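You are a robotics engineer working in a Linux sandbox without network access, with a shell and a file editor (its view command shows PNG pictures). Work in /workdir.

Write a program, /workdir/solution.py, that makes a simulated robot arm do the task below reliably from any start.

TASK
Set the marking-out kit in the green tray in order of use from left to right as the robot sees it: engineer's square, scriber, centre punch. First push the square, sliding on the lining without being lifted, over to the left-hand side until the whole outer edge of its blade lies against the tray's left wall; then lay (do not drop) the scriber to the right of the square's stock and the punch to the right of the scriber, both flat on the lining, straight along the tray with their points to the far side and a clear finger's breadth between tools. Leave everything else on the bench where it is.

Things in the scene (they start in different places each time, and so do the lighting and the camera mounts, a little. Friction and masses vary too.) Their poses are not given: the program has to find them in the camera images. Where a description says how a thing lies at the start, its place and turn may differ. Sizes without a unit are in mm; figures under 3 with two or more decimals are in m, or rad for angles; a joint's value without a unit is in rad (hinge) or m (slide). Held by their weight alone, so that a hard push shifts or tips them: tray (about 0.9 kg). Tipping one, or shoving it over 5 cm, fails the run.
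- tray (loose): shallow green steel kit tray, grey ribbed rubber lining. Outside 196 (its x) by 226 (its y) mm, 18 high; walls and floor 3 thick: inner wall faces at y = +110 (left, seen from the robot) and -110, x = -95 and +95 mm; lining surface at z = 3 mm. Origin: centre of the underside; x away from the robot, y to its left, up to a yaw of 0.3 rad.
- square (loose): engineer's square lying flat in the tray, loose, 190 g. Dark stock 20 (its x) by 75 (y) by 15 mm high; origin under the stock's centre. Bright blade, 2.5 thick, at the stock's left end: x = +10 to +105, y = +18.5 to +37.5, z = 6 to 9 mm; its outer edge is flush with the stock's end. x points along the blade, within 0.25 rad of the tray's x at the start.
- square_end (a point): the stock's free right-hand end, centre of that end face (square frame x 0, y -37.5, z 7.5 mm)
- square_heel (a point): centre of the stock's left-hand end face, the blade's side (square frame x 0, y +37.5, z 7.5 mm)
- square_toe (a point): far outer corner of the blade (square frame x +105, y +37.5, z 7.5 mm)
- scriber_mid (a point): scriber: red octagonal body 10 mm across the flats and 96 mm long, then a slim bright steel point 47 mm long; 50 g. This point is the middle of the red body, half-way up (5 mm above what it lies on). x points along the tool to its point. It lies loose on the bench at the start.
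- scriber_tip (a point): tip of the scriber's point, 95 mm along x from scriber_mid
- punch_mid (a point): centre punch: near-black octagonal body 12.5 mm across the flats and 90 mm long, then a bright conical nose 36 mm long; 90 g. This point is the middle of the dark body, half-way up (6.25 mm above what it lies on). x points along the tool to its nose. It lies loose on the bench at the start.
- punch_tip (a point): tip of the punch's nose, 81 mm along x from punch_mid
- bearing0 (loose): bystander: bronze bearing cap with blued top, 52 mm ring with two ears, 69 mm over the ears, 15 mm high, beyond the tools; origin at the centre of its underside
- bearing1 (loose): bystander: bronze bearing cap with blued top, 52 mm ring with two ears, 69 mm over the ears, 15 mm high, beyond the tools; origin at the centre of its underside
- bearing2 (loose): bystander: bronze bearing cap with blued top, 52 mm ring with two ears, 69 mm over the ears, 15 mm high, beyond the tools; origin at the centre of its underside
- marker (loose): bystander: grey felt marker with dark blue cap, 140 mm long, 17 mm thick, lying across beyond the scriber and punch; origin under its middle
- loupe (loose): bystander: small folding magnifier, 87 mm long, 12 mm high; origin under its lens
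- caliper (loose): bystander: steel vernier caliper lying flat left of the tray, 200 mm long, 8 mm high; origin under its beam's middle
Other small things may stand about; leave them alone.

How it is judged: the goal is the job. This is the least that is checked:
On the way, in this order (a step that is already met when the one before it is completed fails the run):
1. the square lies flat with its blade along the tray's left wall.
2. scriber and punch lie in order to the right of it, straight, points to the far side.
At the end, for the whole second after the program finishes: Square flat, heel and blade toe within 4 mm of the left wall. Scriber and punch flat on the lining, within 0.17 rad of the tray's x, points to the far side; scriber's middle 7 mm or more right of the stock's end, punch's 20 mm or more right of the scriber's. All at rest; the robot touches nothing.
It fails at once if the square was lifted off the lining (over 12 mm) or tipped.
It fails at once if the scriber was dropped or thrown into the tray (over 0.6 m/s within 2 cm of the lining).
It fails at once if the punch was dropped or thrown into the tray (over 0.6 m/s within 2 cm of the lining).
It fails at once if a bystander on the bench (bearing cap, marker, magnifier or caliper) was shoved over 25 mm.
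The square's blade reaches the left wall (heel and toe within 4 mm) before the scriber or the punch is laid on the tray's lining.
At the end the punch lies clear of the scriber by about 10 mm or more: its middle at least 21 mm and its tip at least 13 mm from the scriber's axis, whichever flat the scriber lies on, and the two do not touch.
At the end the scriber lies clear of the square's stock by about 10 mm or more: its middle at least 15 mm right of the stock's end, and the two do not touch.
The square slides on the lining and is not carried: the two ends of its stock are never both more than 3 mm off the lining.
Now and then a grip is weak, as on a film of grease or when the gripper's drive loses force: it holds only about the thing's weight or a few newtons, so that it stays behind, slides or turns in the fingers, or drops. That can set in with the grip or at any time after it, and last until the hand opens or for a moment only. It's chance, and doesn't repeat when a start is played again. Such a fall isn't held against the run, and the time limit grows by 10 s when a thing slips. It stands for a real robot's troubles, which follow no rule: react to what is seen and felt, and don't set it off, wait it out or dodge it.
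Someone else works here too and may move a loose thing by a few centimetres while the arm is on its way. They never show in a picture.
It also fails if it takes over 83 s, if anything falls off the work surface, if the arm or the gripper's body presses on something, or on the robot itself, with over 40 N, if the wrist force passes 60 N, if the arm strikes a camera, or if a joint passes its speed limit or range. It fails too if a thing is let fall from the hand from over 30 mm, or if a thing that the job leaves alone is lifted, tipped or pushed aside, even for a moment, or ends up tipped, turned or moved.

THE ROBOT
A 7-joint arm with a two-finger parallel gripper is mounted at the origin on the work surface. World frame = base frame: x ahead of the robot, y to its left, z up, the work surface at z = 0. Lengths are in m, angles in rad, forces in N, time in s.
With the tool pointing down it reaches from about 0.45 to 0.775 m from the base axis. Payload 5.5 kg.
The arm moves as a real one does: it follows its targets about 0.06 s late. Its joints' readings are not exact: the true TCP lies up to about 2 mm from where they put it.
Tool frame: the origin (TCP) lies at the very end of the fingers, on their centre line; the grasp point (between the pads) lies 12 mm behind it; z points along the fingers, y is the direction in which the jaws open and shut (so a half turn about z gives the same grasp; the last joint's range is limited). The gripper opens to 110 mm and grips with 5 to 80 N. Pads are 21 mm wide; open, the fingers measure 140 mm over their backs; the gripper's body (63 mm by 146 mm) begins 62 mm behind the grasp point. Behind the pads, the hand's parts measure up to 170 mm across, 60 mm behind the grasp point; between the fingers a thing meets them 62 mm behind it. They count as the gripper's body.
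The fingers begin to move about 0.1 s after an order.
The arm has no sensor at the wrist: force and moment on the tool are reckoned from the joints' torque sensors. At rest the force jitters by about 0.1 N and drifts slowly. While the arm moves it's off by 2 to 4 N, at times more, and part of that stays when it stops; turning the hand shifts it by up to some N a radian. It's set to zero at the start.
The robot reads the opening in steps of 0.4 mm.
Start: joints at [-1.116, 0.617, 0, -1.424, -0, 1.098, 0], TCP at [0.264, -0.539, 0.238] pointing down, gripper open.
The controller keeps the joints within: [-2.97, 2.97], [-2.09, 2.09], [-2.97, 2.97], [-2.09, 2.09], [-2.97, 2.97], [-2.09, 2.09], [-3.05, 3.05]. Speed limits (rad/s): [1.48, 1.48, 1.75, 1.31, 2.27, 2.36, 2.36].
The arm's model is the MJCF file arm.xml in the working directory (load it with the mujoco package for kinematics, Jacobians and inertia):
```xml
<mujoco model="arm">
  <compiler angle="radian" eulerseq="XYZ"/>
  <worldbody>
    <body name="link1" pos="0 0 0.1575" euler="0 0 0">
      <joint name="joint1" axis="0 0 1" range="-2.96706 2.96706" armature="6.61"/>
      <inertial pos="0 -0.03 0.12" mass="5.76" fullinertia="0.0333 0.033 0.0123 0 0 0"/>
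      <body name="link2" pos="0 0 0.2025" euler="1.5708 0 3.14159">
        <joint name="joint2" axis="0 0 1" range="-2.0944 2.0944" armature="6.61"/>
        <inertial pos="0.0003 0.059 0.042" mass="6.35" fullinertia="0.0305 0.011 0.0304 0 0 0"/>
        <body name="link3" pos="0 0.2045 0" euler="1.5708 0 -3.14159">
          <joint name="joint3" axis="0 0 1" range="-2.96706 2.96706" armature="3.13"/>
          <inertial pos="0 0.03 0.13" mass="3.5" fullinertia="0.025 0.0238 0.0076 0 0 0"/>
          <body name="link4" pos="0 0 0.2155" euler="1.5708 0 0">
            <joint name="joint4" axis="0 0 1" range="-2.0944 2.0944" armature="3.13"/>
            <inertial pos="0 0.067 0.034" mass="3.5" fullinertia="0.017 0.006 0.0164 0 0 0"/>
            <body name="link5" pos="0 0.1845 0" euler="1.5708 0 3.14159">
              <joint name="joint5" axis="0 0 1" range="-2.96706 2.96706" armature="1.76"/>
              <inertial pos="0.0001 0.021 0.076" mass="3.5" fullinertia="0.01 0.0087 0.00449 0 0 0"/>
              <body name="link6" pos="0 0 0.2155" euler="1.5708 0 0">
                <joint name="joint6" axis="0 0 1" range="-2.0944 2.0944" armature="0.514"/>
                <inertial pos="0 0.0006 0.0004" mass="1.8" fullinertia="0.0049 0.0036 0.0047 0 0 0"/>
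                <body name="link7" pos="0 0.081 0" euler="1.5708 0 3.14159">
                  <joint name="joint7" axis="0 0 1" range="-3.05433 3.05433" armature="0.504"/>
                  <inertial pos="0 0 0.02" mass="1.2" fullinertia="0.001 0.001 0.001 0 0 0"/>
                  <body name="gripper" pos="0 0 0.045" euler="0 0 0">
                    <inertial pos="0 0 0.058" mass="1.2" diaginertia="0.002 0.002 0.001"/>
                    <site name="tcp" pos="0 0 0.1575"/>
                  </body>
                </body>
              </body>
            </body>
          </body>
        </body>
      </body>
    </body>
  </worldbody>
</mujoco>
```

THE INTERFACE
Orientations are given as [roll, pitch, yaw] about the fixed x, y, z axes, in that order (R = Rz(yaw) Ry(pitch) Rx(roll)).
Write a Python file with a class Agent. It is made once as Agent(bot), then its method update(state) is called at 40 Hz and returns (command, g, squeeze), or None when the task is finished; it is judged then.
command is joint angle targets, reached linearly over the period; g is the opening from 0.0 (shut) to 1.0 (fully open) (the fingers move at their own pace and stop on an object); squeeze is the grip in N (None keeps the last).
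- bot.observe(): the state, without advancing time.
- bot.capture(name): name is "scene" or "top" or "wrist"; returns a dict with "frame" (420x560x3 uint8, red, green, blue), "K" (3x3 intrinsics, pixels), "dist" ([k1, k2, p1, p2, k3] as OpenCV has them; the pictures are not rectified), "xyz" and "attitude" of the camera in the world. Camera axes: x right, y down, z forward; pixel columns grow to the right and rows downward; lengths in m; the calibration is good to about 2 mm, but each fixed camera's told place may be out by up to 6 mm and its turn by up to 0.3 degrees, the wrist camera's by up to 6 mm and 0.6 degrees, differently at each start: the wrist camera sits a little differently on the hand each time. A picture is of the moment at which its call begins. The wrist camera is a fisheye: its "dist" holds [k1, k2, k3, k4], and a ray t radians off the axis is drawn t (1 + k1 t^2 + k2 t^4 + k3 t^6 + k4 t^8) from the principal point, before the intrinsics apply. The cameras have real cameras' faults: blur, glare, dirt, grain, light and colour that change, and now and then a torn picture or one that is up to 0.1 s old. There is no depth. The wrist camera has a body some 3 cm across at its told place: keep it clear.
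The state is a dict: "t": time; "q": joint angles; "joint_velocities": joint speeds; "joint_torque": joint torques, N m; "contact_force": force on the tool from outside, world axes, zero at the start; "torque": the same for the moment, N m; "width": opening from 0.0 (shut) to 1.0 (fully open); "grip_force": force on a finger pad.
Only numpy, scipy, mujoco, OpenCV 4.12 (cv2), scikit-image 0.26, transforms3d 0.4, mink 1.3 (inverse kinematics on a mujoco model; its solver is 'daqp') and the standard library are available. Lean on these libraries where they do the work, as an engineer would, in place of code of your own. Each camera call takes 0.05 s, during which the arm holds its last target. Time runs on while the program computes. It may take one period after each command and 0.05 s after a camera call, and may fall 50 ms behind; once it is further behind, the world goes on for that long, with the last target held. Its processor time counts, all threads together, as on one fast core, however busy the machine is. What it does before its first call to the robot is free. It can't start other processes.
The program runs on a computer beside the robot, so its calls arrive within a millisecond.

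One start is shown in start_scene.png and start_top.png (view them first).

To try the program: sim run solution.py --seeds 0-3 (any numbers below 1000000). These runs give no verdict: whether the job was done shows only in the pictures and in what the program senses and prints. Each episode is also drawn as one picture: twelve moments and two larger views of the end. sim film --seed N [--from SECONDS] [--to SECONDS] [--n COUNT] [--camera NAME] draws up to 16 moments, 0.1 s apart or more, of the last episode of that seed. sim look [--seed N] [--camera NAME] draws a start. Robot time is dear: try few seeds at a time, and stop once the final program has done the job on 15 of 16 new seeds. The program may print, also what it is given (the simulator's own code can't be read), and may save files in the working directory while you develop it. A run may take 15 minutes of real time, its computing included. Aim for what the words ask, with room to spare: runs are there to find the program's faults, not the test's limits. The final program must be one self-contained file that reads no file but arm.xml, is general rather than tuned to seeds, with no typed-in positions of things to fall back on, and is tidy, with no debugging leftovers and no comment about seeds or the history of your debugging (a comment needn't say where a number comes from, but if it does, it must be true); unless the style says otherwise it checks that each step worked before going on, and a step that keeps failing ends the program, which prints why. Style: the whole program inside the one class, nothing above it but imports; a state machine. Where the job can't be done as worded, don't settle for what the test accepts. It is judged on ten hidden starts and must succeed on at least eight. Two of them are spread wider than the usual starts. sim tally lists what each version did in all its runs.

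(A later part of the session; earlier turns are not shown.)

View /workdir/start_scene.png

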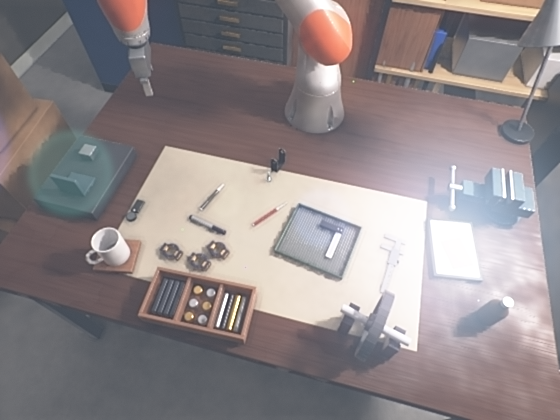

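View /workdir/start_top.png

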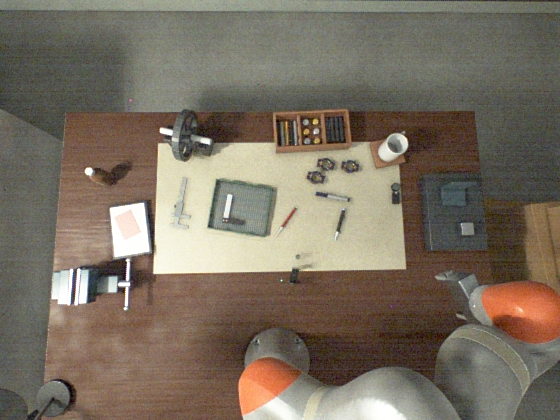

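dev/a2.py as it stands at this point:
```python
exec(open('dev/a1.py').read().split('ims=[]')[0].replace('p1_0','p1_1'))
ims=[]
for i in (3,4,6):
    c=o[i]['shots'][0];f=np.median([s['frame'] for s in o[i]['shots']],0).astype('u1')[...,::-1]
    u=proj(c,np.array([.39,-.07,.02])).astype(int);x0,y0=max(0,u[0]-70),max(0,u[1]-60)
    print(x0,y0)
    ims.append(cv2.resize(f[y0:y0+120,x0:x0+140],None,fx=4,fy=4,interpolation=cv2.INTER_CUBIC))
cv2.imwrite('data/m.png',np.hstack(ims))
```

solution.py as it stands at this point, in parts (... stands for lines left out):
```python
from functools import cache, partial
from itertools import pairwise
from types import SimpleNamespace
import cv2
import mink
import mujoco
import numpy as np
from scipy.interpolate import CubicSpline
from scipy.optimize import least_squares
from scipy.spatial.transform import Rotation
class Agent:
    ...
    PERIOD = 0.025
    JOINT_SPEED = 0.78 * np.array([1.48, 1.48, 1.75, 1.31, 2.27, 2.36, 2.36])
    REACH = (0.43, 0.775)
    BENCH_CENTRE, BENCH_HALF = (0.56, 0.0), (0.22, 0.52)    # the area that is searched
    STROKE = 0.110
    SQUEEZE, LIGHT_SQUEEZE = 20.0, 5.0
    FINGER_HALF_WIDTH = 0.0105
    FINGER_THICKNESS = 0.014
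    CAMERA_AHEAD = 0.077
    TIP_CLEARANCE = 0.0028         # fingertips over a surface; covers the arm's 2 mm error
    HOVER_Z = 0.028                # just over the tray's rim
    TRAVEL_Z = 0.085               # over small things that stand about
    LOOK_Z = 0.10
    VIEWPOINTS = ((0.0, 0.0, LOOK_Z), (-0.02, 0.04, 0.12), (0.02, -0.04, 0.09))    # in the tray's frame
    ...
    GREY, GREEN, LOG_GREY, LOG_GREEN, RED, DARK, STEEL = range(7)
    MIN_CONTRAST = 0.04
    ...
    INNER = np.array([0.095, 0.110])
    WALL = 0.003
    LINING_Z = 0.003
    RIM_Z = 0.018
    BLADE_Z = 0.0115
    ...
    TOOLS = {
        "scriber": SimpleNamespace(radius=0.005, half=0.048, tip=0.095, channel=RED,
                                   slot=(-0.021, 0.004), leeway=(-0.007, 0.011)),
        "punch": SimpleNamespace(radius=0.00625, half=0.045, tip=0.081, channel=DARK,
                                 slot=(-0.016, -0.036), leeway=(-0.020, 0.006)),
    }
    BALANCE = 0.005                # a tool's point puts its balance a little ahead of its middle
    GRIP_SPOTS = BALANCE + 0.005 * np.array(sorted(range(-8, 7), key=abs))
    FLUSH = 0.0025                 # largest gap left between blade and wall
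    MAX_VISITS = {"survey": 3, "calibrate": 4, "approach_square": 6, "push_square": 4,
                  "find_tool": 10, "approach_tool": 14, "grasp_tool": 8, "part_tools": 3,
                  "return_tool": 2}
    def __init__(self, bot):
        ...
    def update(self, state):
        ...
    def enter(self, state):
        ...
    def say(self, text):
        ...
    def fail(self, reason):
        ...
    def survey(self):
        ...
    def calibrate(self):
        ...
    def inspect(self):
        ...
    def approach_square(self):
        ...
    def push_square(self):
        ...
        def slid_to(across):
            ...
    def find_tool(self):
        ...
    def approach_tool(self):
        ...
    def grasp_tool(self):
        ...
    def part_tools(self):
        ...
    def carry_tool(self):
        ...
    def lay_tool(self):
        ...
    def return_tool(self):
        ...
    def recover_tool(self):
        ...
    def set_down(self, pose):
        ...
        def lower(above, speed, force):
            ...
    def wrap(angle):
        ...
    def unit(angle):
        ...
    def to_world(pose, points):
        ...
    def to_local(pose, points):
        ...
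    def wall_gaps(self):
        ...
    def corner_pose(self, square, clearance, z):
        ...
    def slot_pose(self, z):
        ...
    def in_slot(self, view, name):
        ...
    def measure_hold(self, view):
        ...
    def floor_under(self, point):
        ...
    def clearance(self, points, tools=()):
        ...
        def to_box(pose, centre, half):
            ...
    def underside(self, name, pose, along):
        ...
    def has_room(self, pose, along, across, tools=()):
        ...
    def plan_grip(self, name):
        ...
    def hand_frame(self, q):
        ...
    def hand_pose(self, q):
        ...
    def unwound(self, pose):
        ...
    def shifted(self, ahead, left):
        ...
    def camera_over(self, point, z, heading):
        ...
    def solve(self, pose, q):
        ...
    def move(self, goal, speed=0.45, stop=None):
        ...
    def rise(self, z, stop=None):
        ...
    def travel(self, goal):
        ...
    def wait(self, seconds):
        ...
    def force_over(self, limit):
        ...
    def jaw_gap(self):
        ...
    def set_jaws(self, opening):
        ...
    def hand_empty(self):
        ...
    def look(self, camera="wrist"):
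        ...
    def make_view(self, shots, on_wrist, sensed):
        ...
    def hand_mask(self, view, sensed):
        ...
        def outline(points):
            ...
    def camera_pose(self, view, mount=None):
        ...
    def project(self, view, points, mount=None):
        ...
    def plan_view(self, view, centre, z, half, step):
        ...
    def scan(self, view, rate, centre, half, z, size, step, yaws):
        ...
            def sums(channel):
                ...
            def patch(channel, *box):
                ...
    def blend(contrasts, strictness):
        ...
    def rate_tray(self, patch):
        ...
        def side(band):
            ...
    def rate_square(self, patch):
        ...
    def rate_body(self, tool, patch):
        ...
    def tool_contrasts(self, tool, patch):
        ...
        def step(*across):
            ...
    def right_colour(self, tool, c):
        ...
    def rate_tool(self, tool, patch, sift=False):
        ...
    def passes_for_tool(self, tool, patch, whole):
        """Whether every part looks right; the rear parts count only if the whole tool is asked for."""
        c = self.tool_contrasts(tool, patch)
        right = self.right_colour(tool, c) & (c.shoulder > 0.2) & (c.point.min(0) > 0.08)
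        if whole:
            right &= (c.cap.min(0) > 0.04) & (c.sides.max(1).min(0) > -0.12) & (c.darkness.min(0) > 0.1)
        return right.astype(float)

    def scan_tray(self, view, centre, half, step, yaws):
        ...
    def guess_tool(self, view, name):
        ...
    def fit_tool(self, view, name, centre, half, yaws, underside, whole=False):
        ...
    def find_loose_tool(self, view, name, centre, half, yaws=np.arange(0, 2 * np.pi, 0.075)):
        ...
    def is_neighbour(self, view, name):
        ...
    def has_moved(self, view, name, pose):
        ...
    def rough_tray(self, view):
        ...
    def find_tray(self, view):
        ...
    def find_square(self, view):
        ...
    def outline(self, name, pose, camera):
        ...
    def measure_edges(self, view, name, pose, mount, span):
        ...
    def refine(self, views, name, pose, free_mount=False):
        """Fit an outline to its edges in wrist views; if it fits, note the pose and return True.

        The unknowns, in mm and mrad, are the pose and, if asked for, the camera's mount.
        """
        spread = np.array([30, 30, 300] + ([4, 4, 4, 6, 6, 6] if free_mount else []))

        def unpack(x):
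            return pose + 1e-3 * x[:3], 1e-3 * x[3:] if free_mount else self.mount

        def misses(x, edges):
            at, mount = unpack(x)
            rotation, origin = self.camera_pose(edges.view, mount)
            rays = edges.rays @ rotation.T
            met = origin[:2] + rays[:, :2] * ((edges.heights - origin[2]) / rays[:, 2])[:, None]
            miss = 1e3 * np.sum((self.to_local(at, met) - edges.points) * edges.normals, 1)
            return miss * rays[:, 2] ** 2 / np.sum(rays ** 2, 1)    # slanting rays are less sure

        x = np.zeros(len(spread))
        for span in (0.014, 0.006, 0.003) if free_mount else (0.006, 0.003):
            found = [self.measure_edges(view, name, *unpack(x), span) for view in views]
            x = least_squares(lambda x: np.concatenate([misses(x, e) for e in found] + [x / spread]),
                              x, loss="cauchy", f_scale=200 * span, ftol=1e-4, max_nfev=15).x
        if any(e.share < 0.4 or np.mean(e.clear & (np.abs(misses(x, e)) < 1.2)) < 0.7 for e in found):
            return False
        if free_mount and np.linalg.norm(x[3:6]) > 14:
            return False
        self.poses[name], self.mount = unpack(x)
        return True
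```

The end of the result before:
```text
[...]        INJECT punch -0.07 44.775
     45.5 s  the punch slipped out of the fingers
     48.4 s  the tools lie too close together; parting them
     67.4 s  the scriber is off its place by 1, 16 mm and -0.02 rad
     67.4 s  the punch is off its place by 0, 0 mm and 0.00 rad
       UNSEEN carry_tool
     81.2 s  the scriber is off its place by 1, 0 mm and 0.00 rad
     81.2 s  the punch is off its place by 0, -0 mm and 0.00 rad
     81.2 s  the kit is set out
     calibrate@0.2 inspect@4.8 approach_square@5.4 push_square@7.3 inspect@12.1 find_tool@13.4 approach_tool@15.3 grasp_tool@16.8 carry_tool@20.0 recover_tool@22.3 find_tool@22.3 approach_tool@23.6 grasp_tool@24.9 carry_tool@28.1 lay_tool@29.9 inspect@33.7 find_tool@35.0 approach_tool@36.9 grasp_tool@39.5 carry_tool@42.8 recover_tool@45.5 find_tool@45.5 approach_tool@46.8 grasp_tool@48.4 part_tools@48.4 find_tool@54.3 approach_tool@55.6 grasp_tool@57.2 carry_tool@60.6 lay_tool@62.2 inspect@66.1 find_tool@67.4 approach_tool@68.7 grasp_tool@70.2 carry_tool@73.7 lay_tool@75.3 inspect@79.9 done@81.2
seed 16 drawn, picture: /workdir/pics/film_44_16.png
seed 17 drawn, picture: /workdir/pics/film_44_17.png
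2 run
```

```bash
cd /workdir; python - <<'E'
s=open('solution.py').read()
def rep(a,b):
    global s
    assert a in s,a
    s=s.replace(a,b)
rep('''(c.shoulder > 0.2) & (c.point.min(0) > 0.08)
        if whole:
            right &= (c.cap.min(0) > 0.04) & (c.sides.max(1).min(0) > -0.12) & (c.darkness.min(0) > 0.1)
''','''(c.shoulder > 0.2) & (c.point.mean(0) > 0.1)
        if whole:
            right &= ((c.point.min(0) > 0.08) & (c.cap.min(0) > 0.04)
                      & (c.sides.max(1).min(0) > -0.12) & (c.darkness.min(0) > 0.1))
''')
rep("Whether every part looks right; the rear parts count only if the whole tool is asked for.","Whether the tool's front looks right or, if whole, every part of it.")
rep("[4, 4, 4, 6, 6, 6]","[4, 4, 4, 5, 5, 2]")
open('solution.py','w').write(s)
E
python dev/t11.py 1970 9011 | cat; awk 'length>112' solution.py; grep -n "dbg\|seed\|scan_tool" solution.py; md5sum solution.py; sim run solution.py --seeds 2000-2007
```

```text
9011 g10 h11:5 g15 h16:5
1970 g10 h11:6 g15 h16:6
        for score, pose in self.scan(view, partial(self.rate_tool, tool), centre, half, z, 0.08, 0.001, yaws)[:1]:
242062c38a3ee0e24105f8e92c146414  solution.py
seed 2000: ran (52.43 s, 2.63 s of it while the program computed)
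  peaks (forces smoothed over 0.04 s; joint_speed as a share of its limit): {'wrist_N': 12.5, 'joint_speed': 0.78}; upsets: ['scriber was moved 18 mm at 1.2 s']
  printed:
      6.1 s  heel and toe are 30.7 and 35.3 mm from the wall
     12.7 s  heel and toe are 0.8 and 0.7 mm from the wall
     27.8 s  heel and toe are 0.7 and 0.6 mm from the wall
     27.8 s  the scriber is off its place by -0, -0 mm and 0.00 rad
     34.9 s  the punch is not between the fingers
     51.0 s  heel and toe are 0.8 and 0.9 mm from the wall
     51.0 s  the scriber is off its place by -0, 0 mm and -0.00 rad
     51.0 s  the punch is off its place by -0, -0 mm and -0.00 rad
     51.0 s  the kit is set out
seed 2001: ran (46.29 s, 1.92 s of it while the program computed)
  peaks (forces smoothed over 0.04 s; joint_speed as a share of its limit): {'wrist_N': 9.67, 'joint_speed': 0.78}
  printed:
      5.9 s  heel and toe are 75.9 and 61.0 mm from the wall
     13.2 s  heel and toe are 1.0 and 0.5 mm from the wall
     28.7 s  heel and toe are 1.0 and 0.5 mm from the wall
     28.7 s  the scriber is off its place by 1, 1 mm and -0.02 rad
     44.9 s  heel and toe are 0.9 and 0.7 mm from the wall
     44.9 s  the scriber is off its place by 1, 0 mm and 0.00 rad
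     44.9 s  the punch is off its place by 1, 1 mm and -0.02 rad
     44.9 s  the kit is set out
seed 2002: ran (47.18 s, 2.01 s of it while the program computed)
  peaks (forces smoothed over 0.04 s; joint_speed as a share of its limit): {'wrist_N': 10.33, 'joint_speed': 0.78}
  printed:
      6.4 s  heel and toe are 42.0 and 59.1 mm from the wall
     13.2 s  heel and toe are 0.7 and 0.8 mm from the wall
     28.5 s  heel and toe are 0.8 and 0.8 mm from the wall
     28.5 s  the scriber is off its place by 1, 0 mm and 0.00 rad
     45.8 s  heel and toe are 0.8 and 0.9 mm from the wall
     45.8 s  the scriber is off its place by 1, 0 mm and 0.00 rad
     45.8 s  the punch is off its place by 1, 0 mm and 0.00 rad
     45.8 s  the kit is set out
seed 2003: ran (44.98 s, 1.57 s of it while the program computed)
  peaks (forces smoothed over 0.04 s; joint_speed as a share of its limit): {'wrist_N': 8.83, 'joint_speed': 0.78}
  printed:
      6.4 s  heel and toe are 91.1 and 104.6 mm from the wall
     13.8 s  heel and toe are 0.8 and 0.7 mm from the wall
     27.8 s  heel and toe are 0.8 and 0.7 mm from the wall
     27.8 s  the scriber is off its place by 1, -0 mm and 0.00 rad
     43.6 s  heel and toe are 0.8 and 0.6 mm from the wall
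     43.6 s  the scriber is off its place by 1, 0 mm and 0.00 rad
     43.6 s  the punch is off its place by 1, -0 mm and 0.00 rad
     43.6 s  the kit is set out
seed 2004: ran (44.82 s, 1.64 s of it while the program computed)
  peaks (forces smoothed over 0.04 s; joint_speed as a share of its limit): {'wrist_N': 6.65, 'joint_speed': 0.78}; upsets: ['scriber was moved 35 mm at 0.8 s']
  printed:
      6.0 s  heel and toe are 74.1 and 71.7 mm from the wall
     13.1 s  heel and toe are 0.4 and 0.4 mm from the wall
     28.8 s  heel and toe are 0.4 and 1.1 mm from the wall
     28.8 s  the scriber is off its place by 0, -0 mm and 0.00 rad
     43.3 s  heel and toe are 0.5 and 0.7 mm from the wall
     43.3 s  the scriber is off its place by -0, 0 mm and -0.00 rad
     43.3 s  the punch is off its place by -1, 0 mm and -0.00 rad
     43.3 s  the kit is set out
seed 2005: ran (44.3 s, 1.85 s of it while the program computed)
  peaks (forces smoothed over 0.04 s; joint_speed as a share of its limit): {'wrist_N': 11.14, 'joint_speed': 0.78}; upsets: ['scriber was moved 27 mm at 1.3 s']
  printed:
      5.8 s  heel and toe are 14.2 and 4.7 mm from the wall
     12.3 s  heel and toe are 0.9 and 1.1 mm from the wall
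     26.6 s  heel and toe are 0.9 and 1.0 mm from the wall
     26.6 s  the scriber is off its place by 2, 0 mm and 0.00 rad
     42.9 s  heel and toe are 0.9 and 1.0 mm from the wall
     42.9 s  the scriber is off its place by 2, -0 mm and 0.00 rad
     42.9 s  the punch is off its place by 1, -0 mm and 0.00 rad
     42.9 s  the kit is set out
seed 2006: ran (44.4 s, 1.72 s of it while the program computed)
  peaks (forces smoothed over 0.04 s; joint_speed as a share of its limit): {'wrist_N': 13.62, 'joint_speed': 0.78}; upsets: ['scriber was moved 24 mm at 1.2 s']
  printed:
      5.9 s  heel and toe are 17.2 and 22.0 mm from the wall
     12.3 s  heel and toe are 1.2 and 0.7 mm from the wall
     28.5 s  heel and toe are 1.5 and 0.9 mm from the wall
     28.5 s  the scriber is off its place by 1, -1 mm and 0.00 rad
     42.9 s  heel and toe are 1.5 and 0.8 mm from the wall
     42.9 s  the scriber is off its place by 1, 0 mm and 0.00 rad
     42.9 s  the punch is off its place by 0, 0 mm and 0.00 rad
     42.9 s  the kit is set out
seed 2007: ran (44.54 s, 1.37 s of it while the program computed)
  peaks (forces smoothed over 0.04 s; joint_speed as a share of its limit): {'wrist_N': 10.04, 'joint_speed': 0.78}; upsets: ['scriber was moved 34 mm at 0.7 s']
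  printed:
      5.8 s  heel and toe are 47.2 and 67.9 mm from the wall
     12.7 s  heel and toe are 0.7 and 1.0 mm from the wall
     28.1 s  heel and toe are 0.8 and 0.9 mm from the wall
     28.1 s  the scriber is off its place by 2, 0 mm and 0.00 rad
     43.2 s  heel and toe are 0.8 and 1.0 mm from the wall
     43.2 s  the scriber is off its place by 2, -0 mm and -0.00 rad
     43.2 s  the punch is off its place by 1, -0 mm and -0.00 rad
     43.2 s  the kit is set out
seed 2000 drawn, picture: /workdir/pics/film_52_2000.png
seed 2001 drawn, picture: /workdir/pics/film_52_2001.png
seed 2002 drawn, picture: /workdir/pics/film_52_2002.png
seed 2003 drawn, picture: /workdir/pics/film_52_2003.png
seed 2004 drawn, picture: /workdir/pics/film_52_2004.png
seed 2005 drawn, picture: /workdir/pics/film_52_2005.png
seed 2006 drawn, picture: /workdir/pics/film_52_2006.png
seed 2007 drawn, picture: /workdir/pics/film_52_2007.png
8 run
```

```bash
cd /workdir; sim run solution.py --seeds 2008-2015 | grep -v drawn; python - <<'E'
import cv2,glob,numpy as np
ims=[]
for s in range(2000,2016):
    f=cv2.imread(sorted(glob.glob(f'pics/film_*_{s}.png'))[-1]);im=cv2.resize(f[770:960,170:430],None,fx=1.7,fy=1.7,interpolation=cv2.INTER_CUBIC);cv2.putText(im,str(s),(4,18),0,.6,(0,255,255),2);ims.append(im)
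cv2.imwrite('data/m.png',np.vstack([np.hstack(ims[i:i+4]) for i in range(0,16,4)]))
E
sim film --seed 2000 --n 2 --camera scene
```

View /workdir/data/m.png

```text
seed 2008: ran (52.61 s, 2.58 s of it while the program computed)
  peaks (forces smoothed over 0.04 s; joint_speed as a share of its limit): {'wrist_N': 11.3, 'joint_speed': 0.78}
  printed:
      6.3 s  heel and toe are 54.1 and 31.0 mm from the wall
     13.2 s  heel and toe are 1.1 and 0.6 mm from the wall
     28.8 s  heel and toe are 0.9 and 0.7 mm from the wall
     28.8 s  the scriber is off its place by 1, 0 mm and 0.00 rad
     36.1 s  the punch is not between the fingers
     51.1 s  heel and toe are 1.0 and 0.8 mm from the wall
     51.1 s  the scriber is off its place by 1, 0 mm and 0.00 rad
     51.1 s  the punch is off its place by 1, 1 mm and 0.00 rad
     51.1 s  the kit is set out
seed 2009: ran (47.29 s, 1.82 s of it while the program computed)
  peaks (forces smoothed over 0.04 s; joint_speed as a share of its limit): {'wrist_N': 11.45, 'joint_speed': 0.78}; upsets: ['scriber was moved 31 mm at 1.0 s']
  printed:
      6.2 s  heel and toe are 87.0 and 97.5 mm from the wall
     13.6 s  heel and toe are 0.6 and 0.7 mm from the wall
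     29.9 s  heel and toe are 0.8 and 0.5 mm from the wall
     29.9 s  the scriber is off its place by 1, 0 mm and 0.00 rad
     45.8 s  heel and toe are 0.8 and 0.5 mm from the wall
     45.8 s  the scriber is off its place by 1, 0 mm and 0.00 rad
     45.8 s  the punch is off its place by 1, 0 mm and 0.00 rad
     45.8 s  the kit is set out
seed 2010: ran (44.93 s, 1.66 s of it while the program computed)
  peaks (forces smoothed over 0.04 s; joint_speed as a share of its limit): {'wrist_N': 10.76, 'joint_speed': 0.78}
  printed:
      6.0 s  heel and toe are 56.8 and 37.4 mm from the wall
     12.8 s  heel and toe are 0.9 and 0.8 mm from the wall
     27.0 s  heel and toe are 0.8 and 0.8 mm from the wall
     27.0 s  the scriber is off its place by 1, -0 mm and 0.00 rad
     43.4 s  heel and toe are 0.8 and 0.8 mm from the wall
     43.4 s  the scriber is off its place by 2, 0 mm and 0.00 rad
     43.4 s  the punch is off its place by 2, 0 mm and 0.00 rad
     43.4 s  the kit is set out
seed 2011: ran (44.39 s, 1.79 s of it while the program computed)
  peaks (forces smoothed over 0.04 s; joint_speed as a share of its limit): {'wrist_N': 9.83, 'joint_speed': 0.78}; upsets: ['scriber was moved 30 mm at 1.2 s']
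  printed:
      5.5 s  heel and toe are 42.2 and 21.4 mm from the wall
     12.3 s  heel and toe are 1.1 and 0.7 mm from the wall
     27.8 s  heel and toe are 0.8 and 1.0 mm from the wall
     27.8 s  the scriber is off its place by 0, 0 mm and 0.00 rad
     42.9 s  heel and toe are 1.1 and 0.8 mm from the wall
     42.9 s  the scriber is off its place by -0, 0 mm and 0.00 rad
     42.9 s  the punch is off its place by 1, -0 mm and -0.02 rad
     42.9 s  the kit is set out
seed 2012: ran (47.27 s, 1.94 s of it while the program computed)
  peaks (forces smoothed over 0.04 s; joint_speed as a share of its limit): {'wrist_N': 9.8, 'joint_speed': 0.78}
  printed:
      6.0 s  heel and toe are 70.8 and 74.5 mm from the wall
     13.1 s  heel and toe are 0.9 and 1.0 mm from the wall
     28.6 s  heel and toe are 0.9 and 0.9 mm from the wall
     28.6 s  the scriber is off its place by 0, -0 mm and 0.00 rad
     45.9 s  heel and toe are 0.9 and 1.0 mm from the wall
     45.9 s  the scriber is off its place by 0, 0 mm and 0.00 rad
     45.9 s  the punch is off its place by 0, 0 mm and 0.00 rad
     45.9 s  the kit is set out
seed 2013: ran (43.22 s, 2.12 s of it while the program computed)
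  peaks (forces smoothed over 0.04 s; joint_speed as a share of its limit): {'wrist_N': 12.98, 'joint_speed': 0.78}; upsets: ['scriber was moved 24 mm at 1.2 s']
  printed:
      5.7 s  heel and toe are 74.1 and 50.4 mm from the wall
     12.9 s  heel and toe are 1.1 and 0.7 mm from the wall
     27.3 s  heel and toe are 0.9 and 0.8 mm from the wall
     27.3 s  the scriber is off its place by 1, -1 mm and 0.02 rad
     38.7 s  the punch touched early
     41.8 s  heel and toe are 1.1 and 0.6 mm from the wall
     41.8 s  the scriber is off its place by 1, -1 mm and 0.02 rad
     41.8 s  the punch is off its place by 1, -1 mm and 0.02 rad
     41.8 s  the kit is set out
seed 2014: ran (51.86 s, 2.58 s of it while the program computed)
  peaks (forces smoothed over 0.04 s; joint_speed as a share of its limit): {'wrist_N': 7.09, 'joint_speed': 0.78}; upsets: ['scriber was moved 28 mm at 0.9 s']
  printed:
      6.2 s  heel and toe are 31.1 and 17.1 mm from the wall
     12.7 s  heel and toe are 0.7 and 0.6 mm from the wall
     28.9 s  heel and toe are 0.7 and 0.5 mm from the wall
     28.9 s  the scriber is off its place by 1, -0 mm and 0.00 rad
     35.6 s  the punch is not between the fingers
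     50.4 s  heel and toe are 0.7 and 0.5 mm from the wall
     50.4 s  the scriber is off its place by 1, -0 mm and 0.00 rad
     50.4 s  the punch is off its place by 1, -0 mm and 0.00 rad
     50.4 s  the kit is set out
seed 2015: ran (43.33 s, 1.95 s of it while the program computed)
  peaks (forces smoothed over 0.04 s; joint_speed as a share of its limit): {'wrist_N': 9.51, 'joint_speed': 0.78}; upsets: ['scriber was moved 31 mm at 1.0 s']
  printed:
      5.9 s  heel and toe are 29.0 and 10.5 mm from the wall
     12.5 s  heel and toe are 1.3 and 1.2 mm from the wall
     27.1 s  heel and toe are 1.1 and 1.2 mm from the wall
     27.1 s  the scriber is off its place by 1, -0 mm and 0.00 rad
     41.9 s  heel and toe are 1.1 and 1.0 mm from the wall
     41.9 s  the scriber is off its place by 1, 0 mm and -0.00 rad
     41.9 s  the punch is off its place by 1, -0 mm and -0.02 rad
     41.9 s  the kit is set out
8 run
picture: /workdir/pics/part_1_2000.png
```

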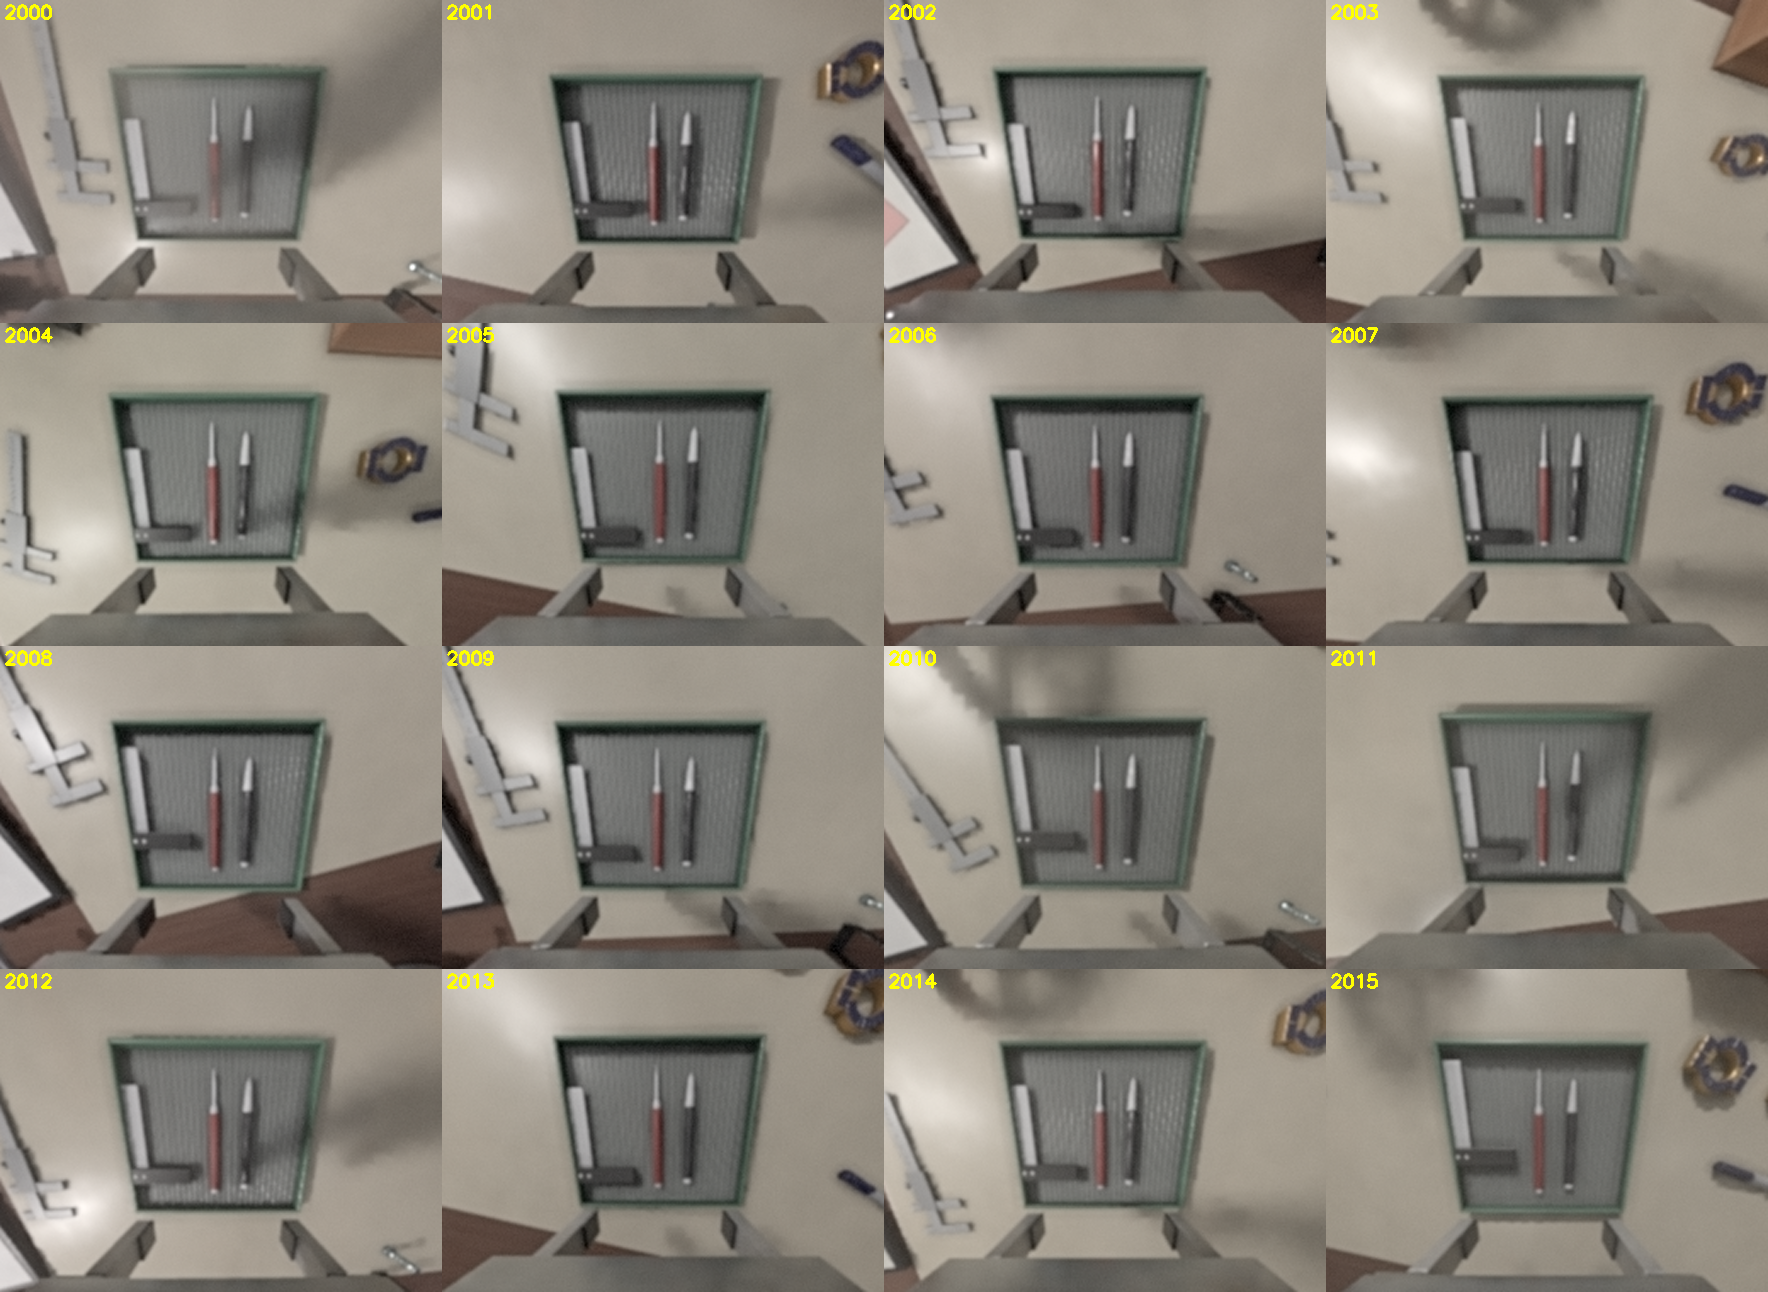

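```bash
cd /workdir; for s in $(seq 2000 2015); do sim film --seed $s --n 2 --camera scene; done | sed 's/.*: //' > data/ends.txt; python - <<'E'
import cv2,numpy as np
ims=[]
for fn in open('data/ends.txt').read().split():
    f=cv2.imread(fn);
    if not ims: print(f.shape)
    h,w=f.shape[:2];a,b=f[:,:w//2],f[:,w//2:w//2*2]
    g=[cv2.cvtColor(x,cv2.COLOR_BGR2GRAY) for x in (a,b)];o=np.dstack([g[1],g[1],g[0]]);H,W=o.shape[:2]
    ims.append(cv2.resize(o[int(.28*H):int(.88*H),int(.1*W):int(.85*W)],(470,282)))
cv2.imwrite('data/m.png',np.vstack([np.hstack(ims[i:i+4]) for i in range(0,16,4)]))
E
cp $(sim film --seed 2013 --from 35.5 --to 40.5 --n 12 --camera wrist | sed 's/.*: //') data/m1.png; sim tally solution.py | tail -8; md5sum solution.py
```

View /workdir/data/m.png

View /workdir/data/m1.png

```text
(450, 1200, 3)
version 11, dev/injected.py: 4 runs, on seeds 15-18; peak wrist force 12 N, highest fall 53 mm, largest shift of a thing to be left alone 0 mm
version 12, dev/injected.py: 4 runs, on seeds 15-18; peak wrist force 22 N, highest fall 52 mm, largest shift of a thing to be left alone 0 mm
version 13, dev/logged.py: 3 runs, on seeds 108-109,111; peak wrist force 13 N, highest fall 0 mm, largest shift of a thing to be left alone 0 mm
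version 14, dev/logged.py: 4 runs, on seeds 105,113,121,133; peak wrist force 15 N, highest fall 0 mm, largest shift of a thing to be left alone 0 mm
version 15, dev/badguess.py: 1 runs, on seeds 108; peak wrist force 12 N, highest fall 0 mm, largest shift of a thing to be left alone 0 mm
version 16, dev/badguess.py: 1 runs, on seeds 108; peak wrist force 13 N, highest fall 0 mm, largest shift of a thing to be left alone 0 mm
version 17, dev/injected.py: 2 runs, on seeds 16-17; peak wrist force 14 N, highest fall 60 mm, largest shift of a thing to be left alone 0 mm
version 18, solution.py as it stands: 16 runs, on seeds 2000-2015; peak wrist force 14 N, highest fall 0 mm, largest shift of a thing to be left alone 0 mm
242062c38a3ee0e24105f8e92c146414  solution.py
```

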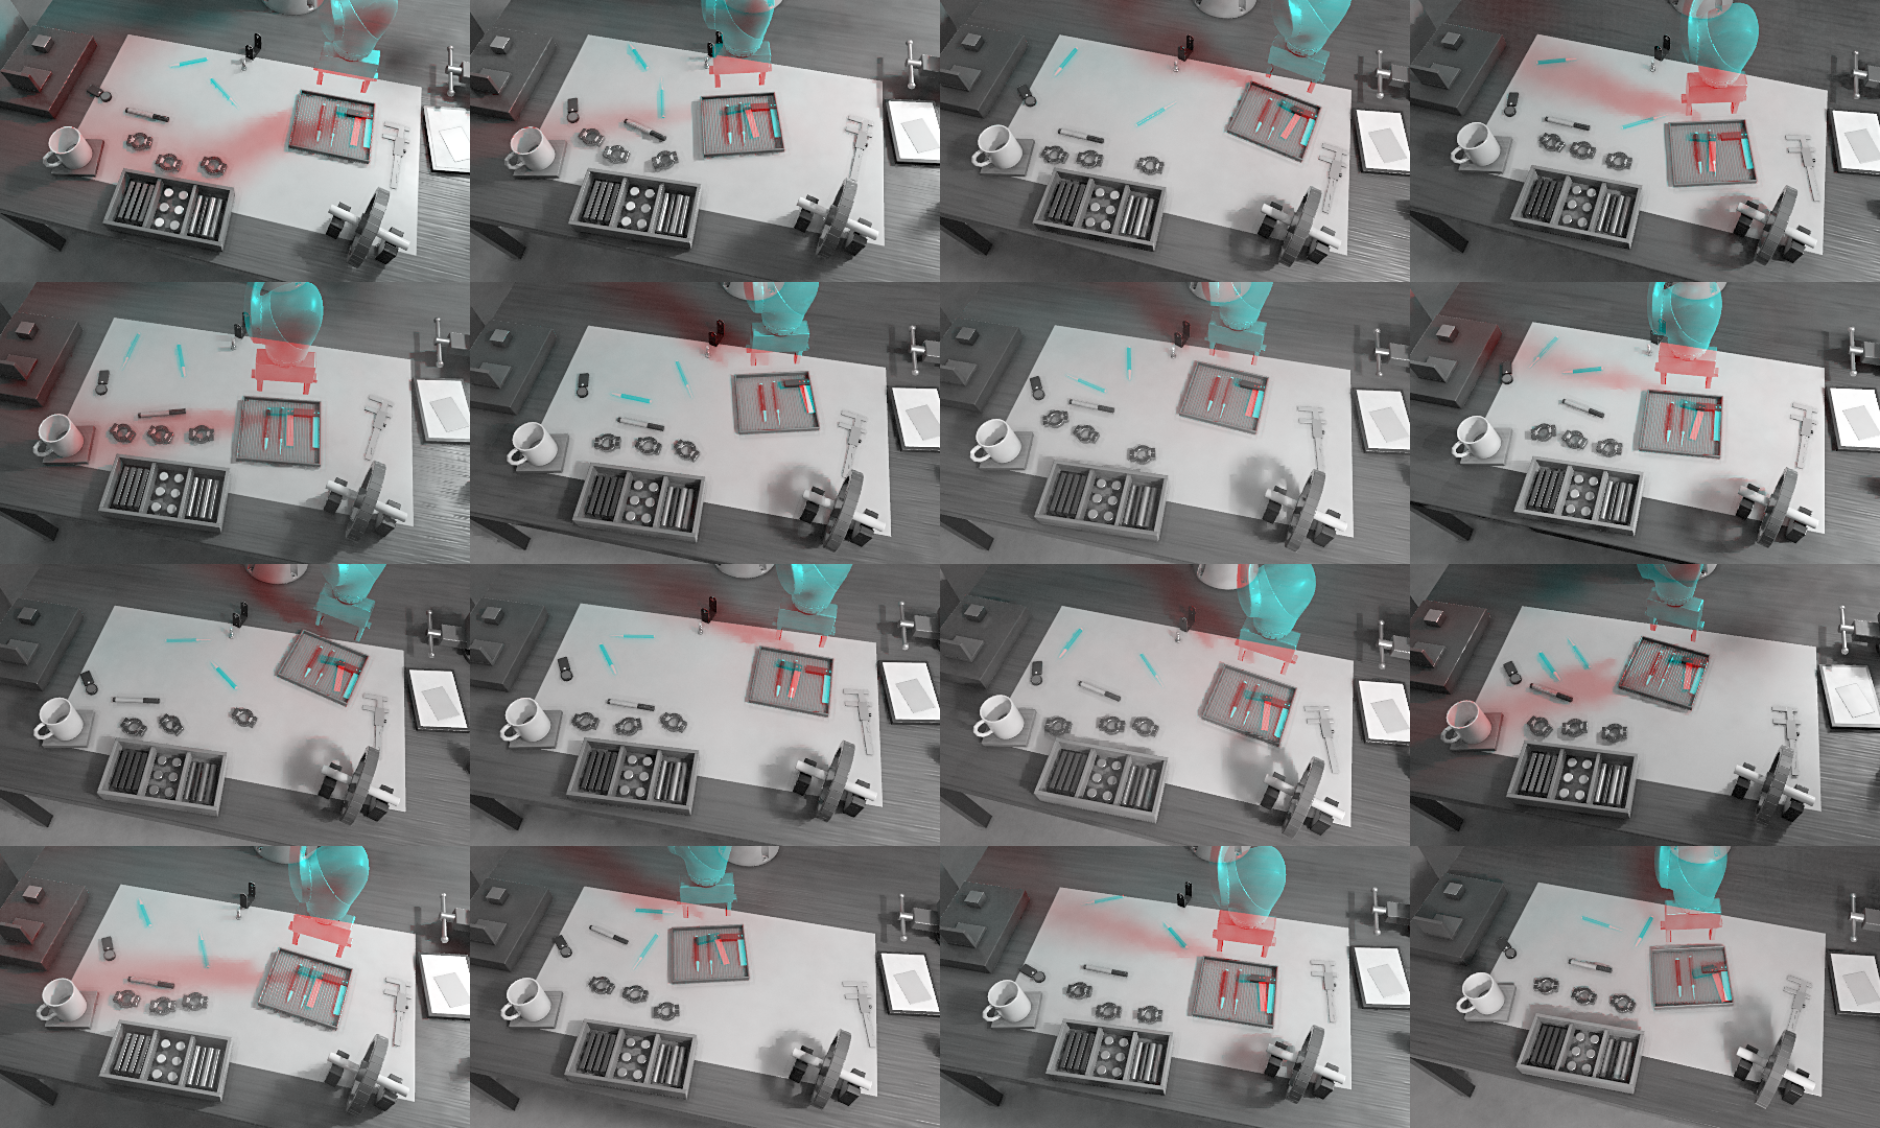

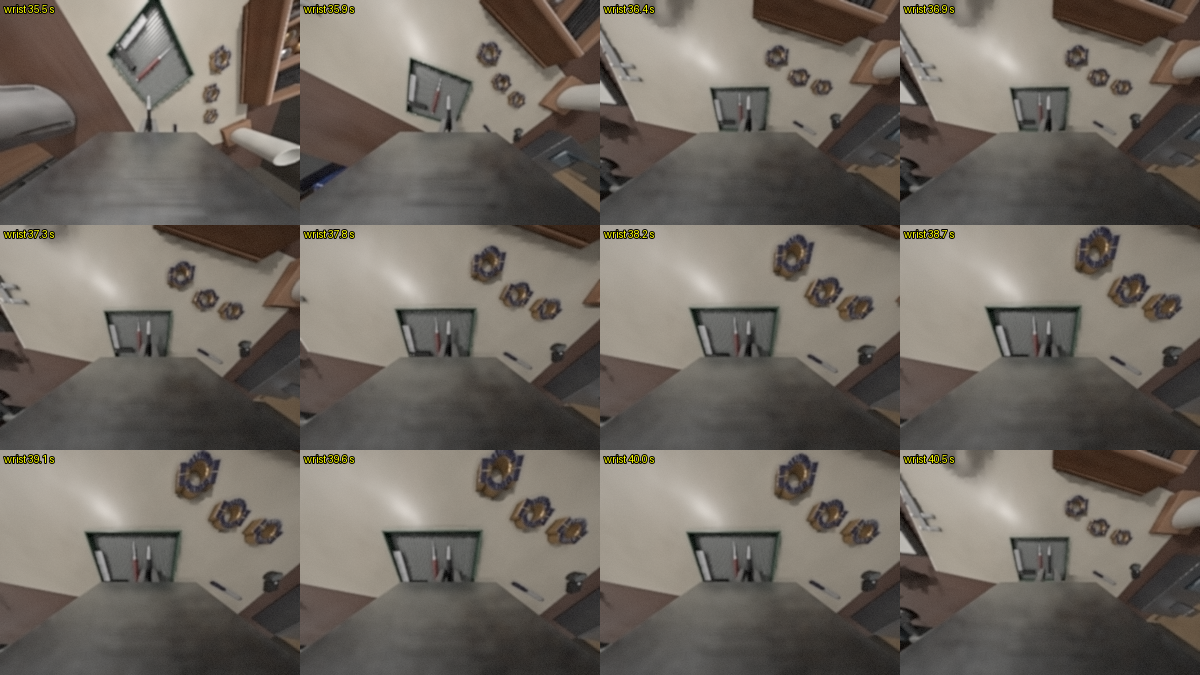

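```bash
cd /workdir; sim tally solution.py
```

```text
versions 1-6: 8 runs
version 7, dev/logged.py: 3 runs, on seeds 0,3,10; peak wrist force 11 N, highest fall 0 mm, largest shift of a thing to be left alone 0 mm
version 8, dev/logged.py: 4 runs, on seeds 3-6; peak wrist force 8 N, highest fall 0 mm, largest shift of a thing to be left alone 0 mm
version 9, dev/logged.py: 6 runs, on seeds 4-9; peak wrist force 12 N, highest fall 38 mm, largest shift of a thing to be left alone 0 mm
version 10, dev/logged.py: 4 runs, on seeds 11-14; peak wrist force 11 N, highest fall 0 mm, largest shift of a thing to be left alone 0 mm
version 11, dev/injected.py: 4 runs, on seeds 15-18; peak wrist force 12 N, highest fall 53 mm, largest shift of a thing to be left alone 0 mm
version 12, dev/injected.py: 4 runs, on seeds 15-18; peak wrist force 22 N, highest fall 52 mm, largest shift of a thing to be left alone 0 mm
version 13, dev/logged.py: 3 runs, on seeds 108-109,111; peak wrist force 13 N, highest fall 0 mm, largest shift of a thing to be left alone 0 mm
version 14, dev/logged.py: 4 runs, on seeds 105,113,121,133; peak wrist force 15 N, highest fall 0 mm, largest shift of a thing to be left alone 0 mm
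version 15, dev/badguess.py: 1 runs, on seeds 108; peak wrist force 12 N, highest fall 0 mm, largest shift of a thing to be left alone 0 mm
version 16, dev/badguess.py: 1 runs, on seeds 108; peak wrist force 13 N, highest fall 0 mm, largest shift of a thing to be left alone 0 mm
version 17, dev/injected.py: 2 runs, on seeds 16-17; peak wrist force 14 N, highest fall 60 mm, largest shift of a thing to be left alone 0 mm
version 18, solution.py as it stands: 16 runs, on seeds 2000-2015; peak wrist force 14 N, highest fall 0 mm, largest shift of a thing to be left alone 0 mm
```

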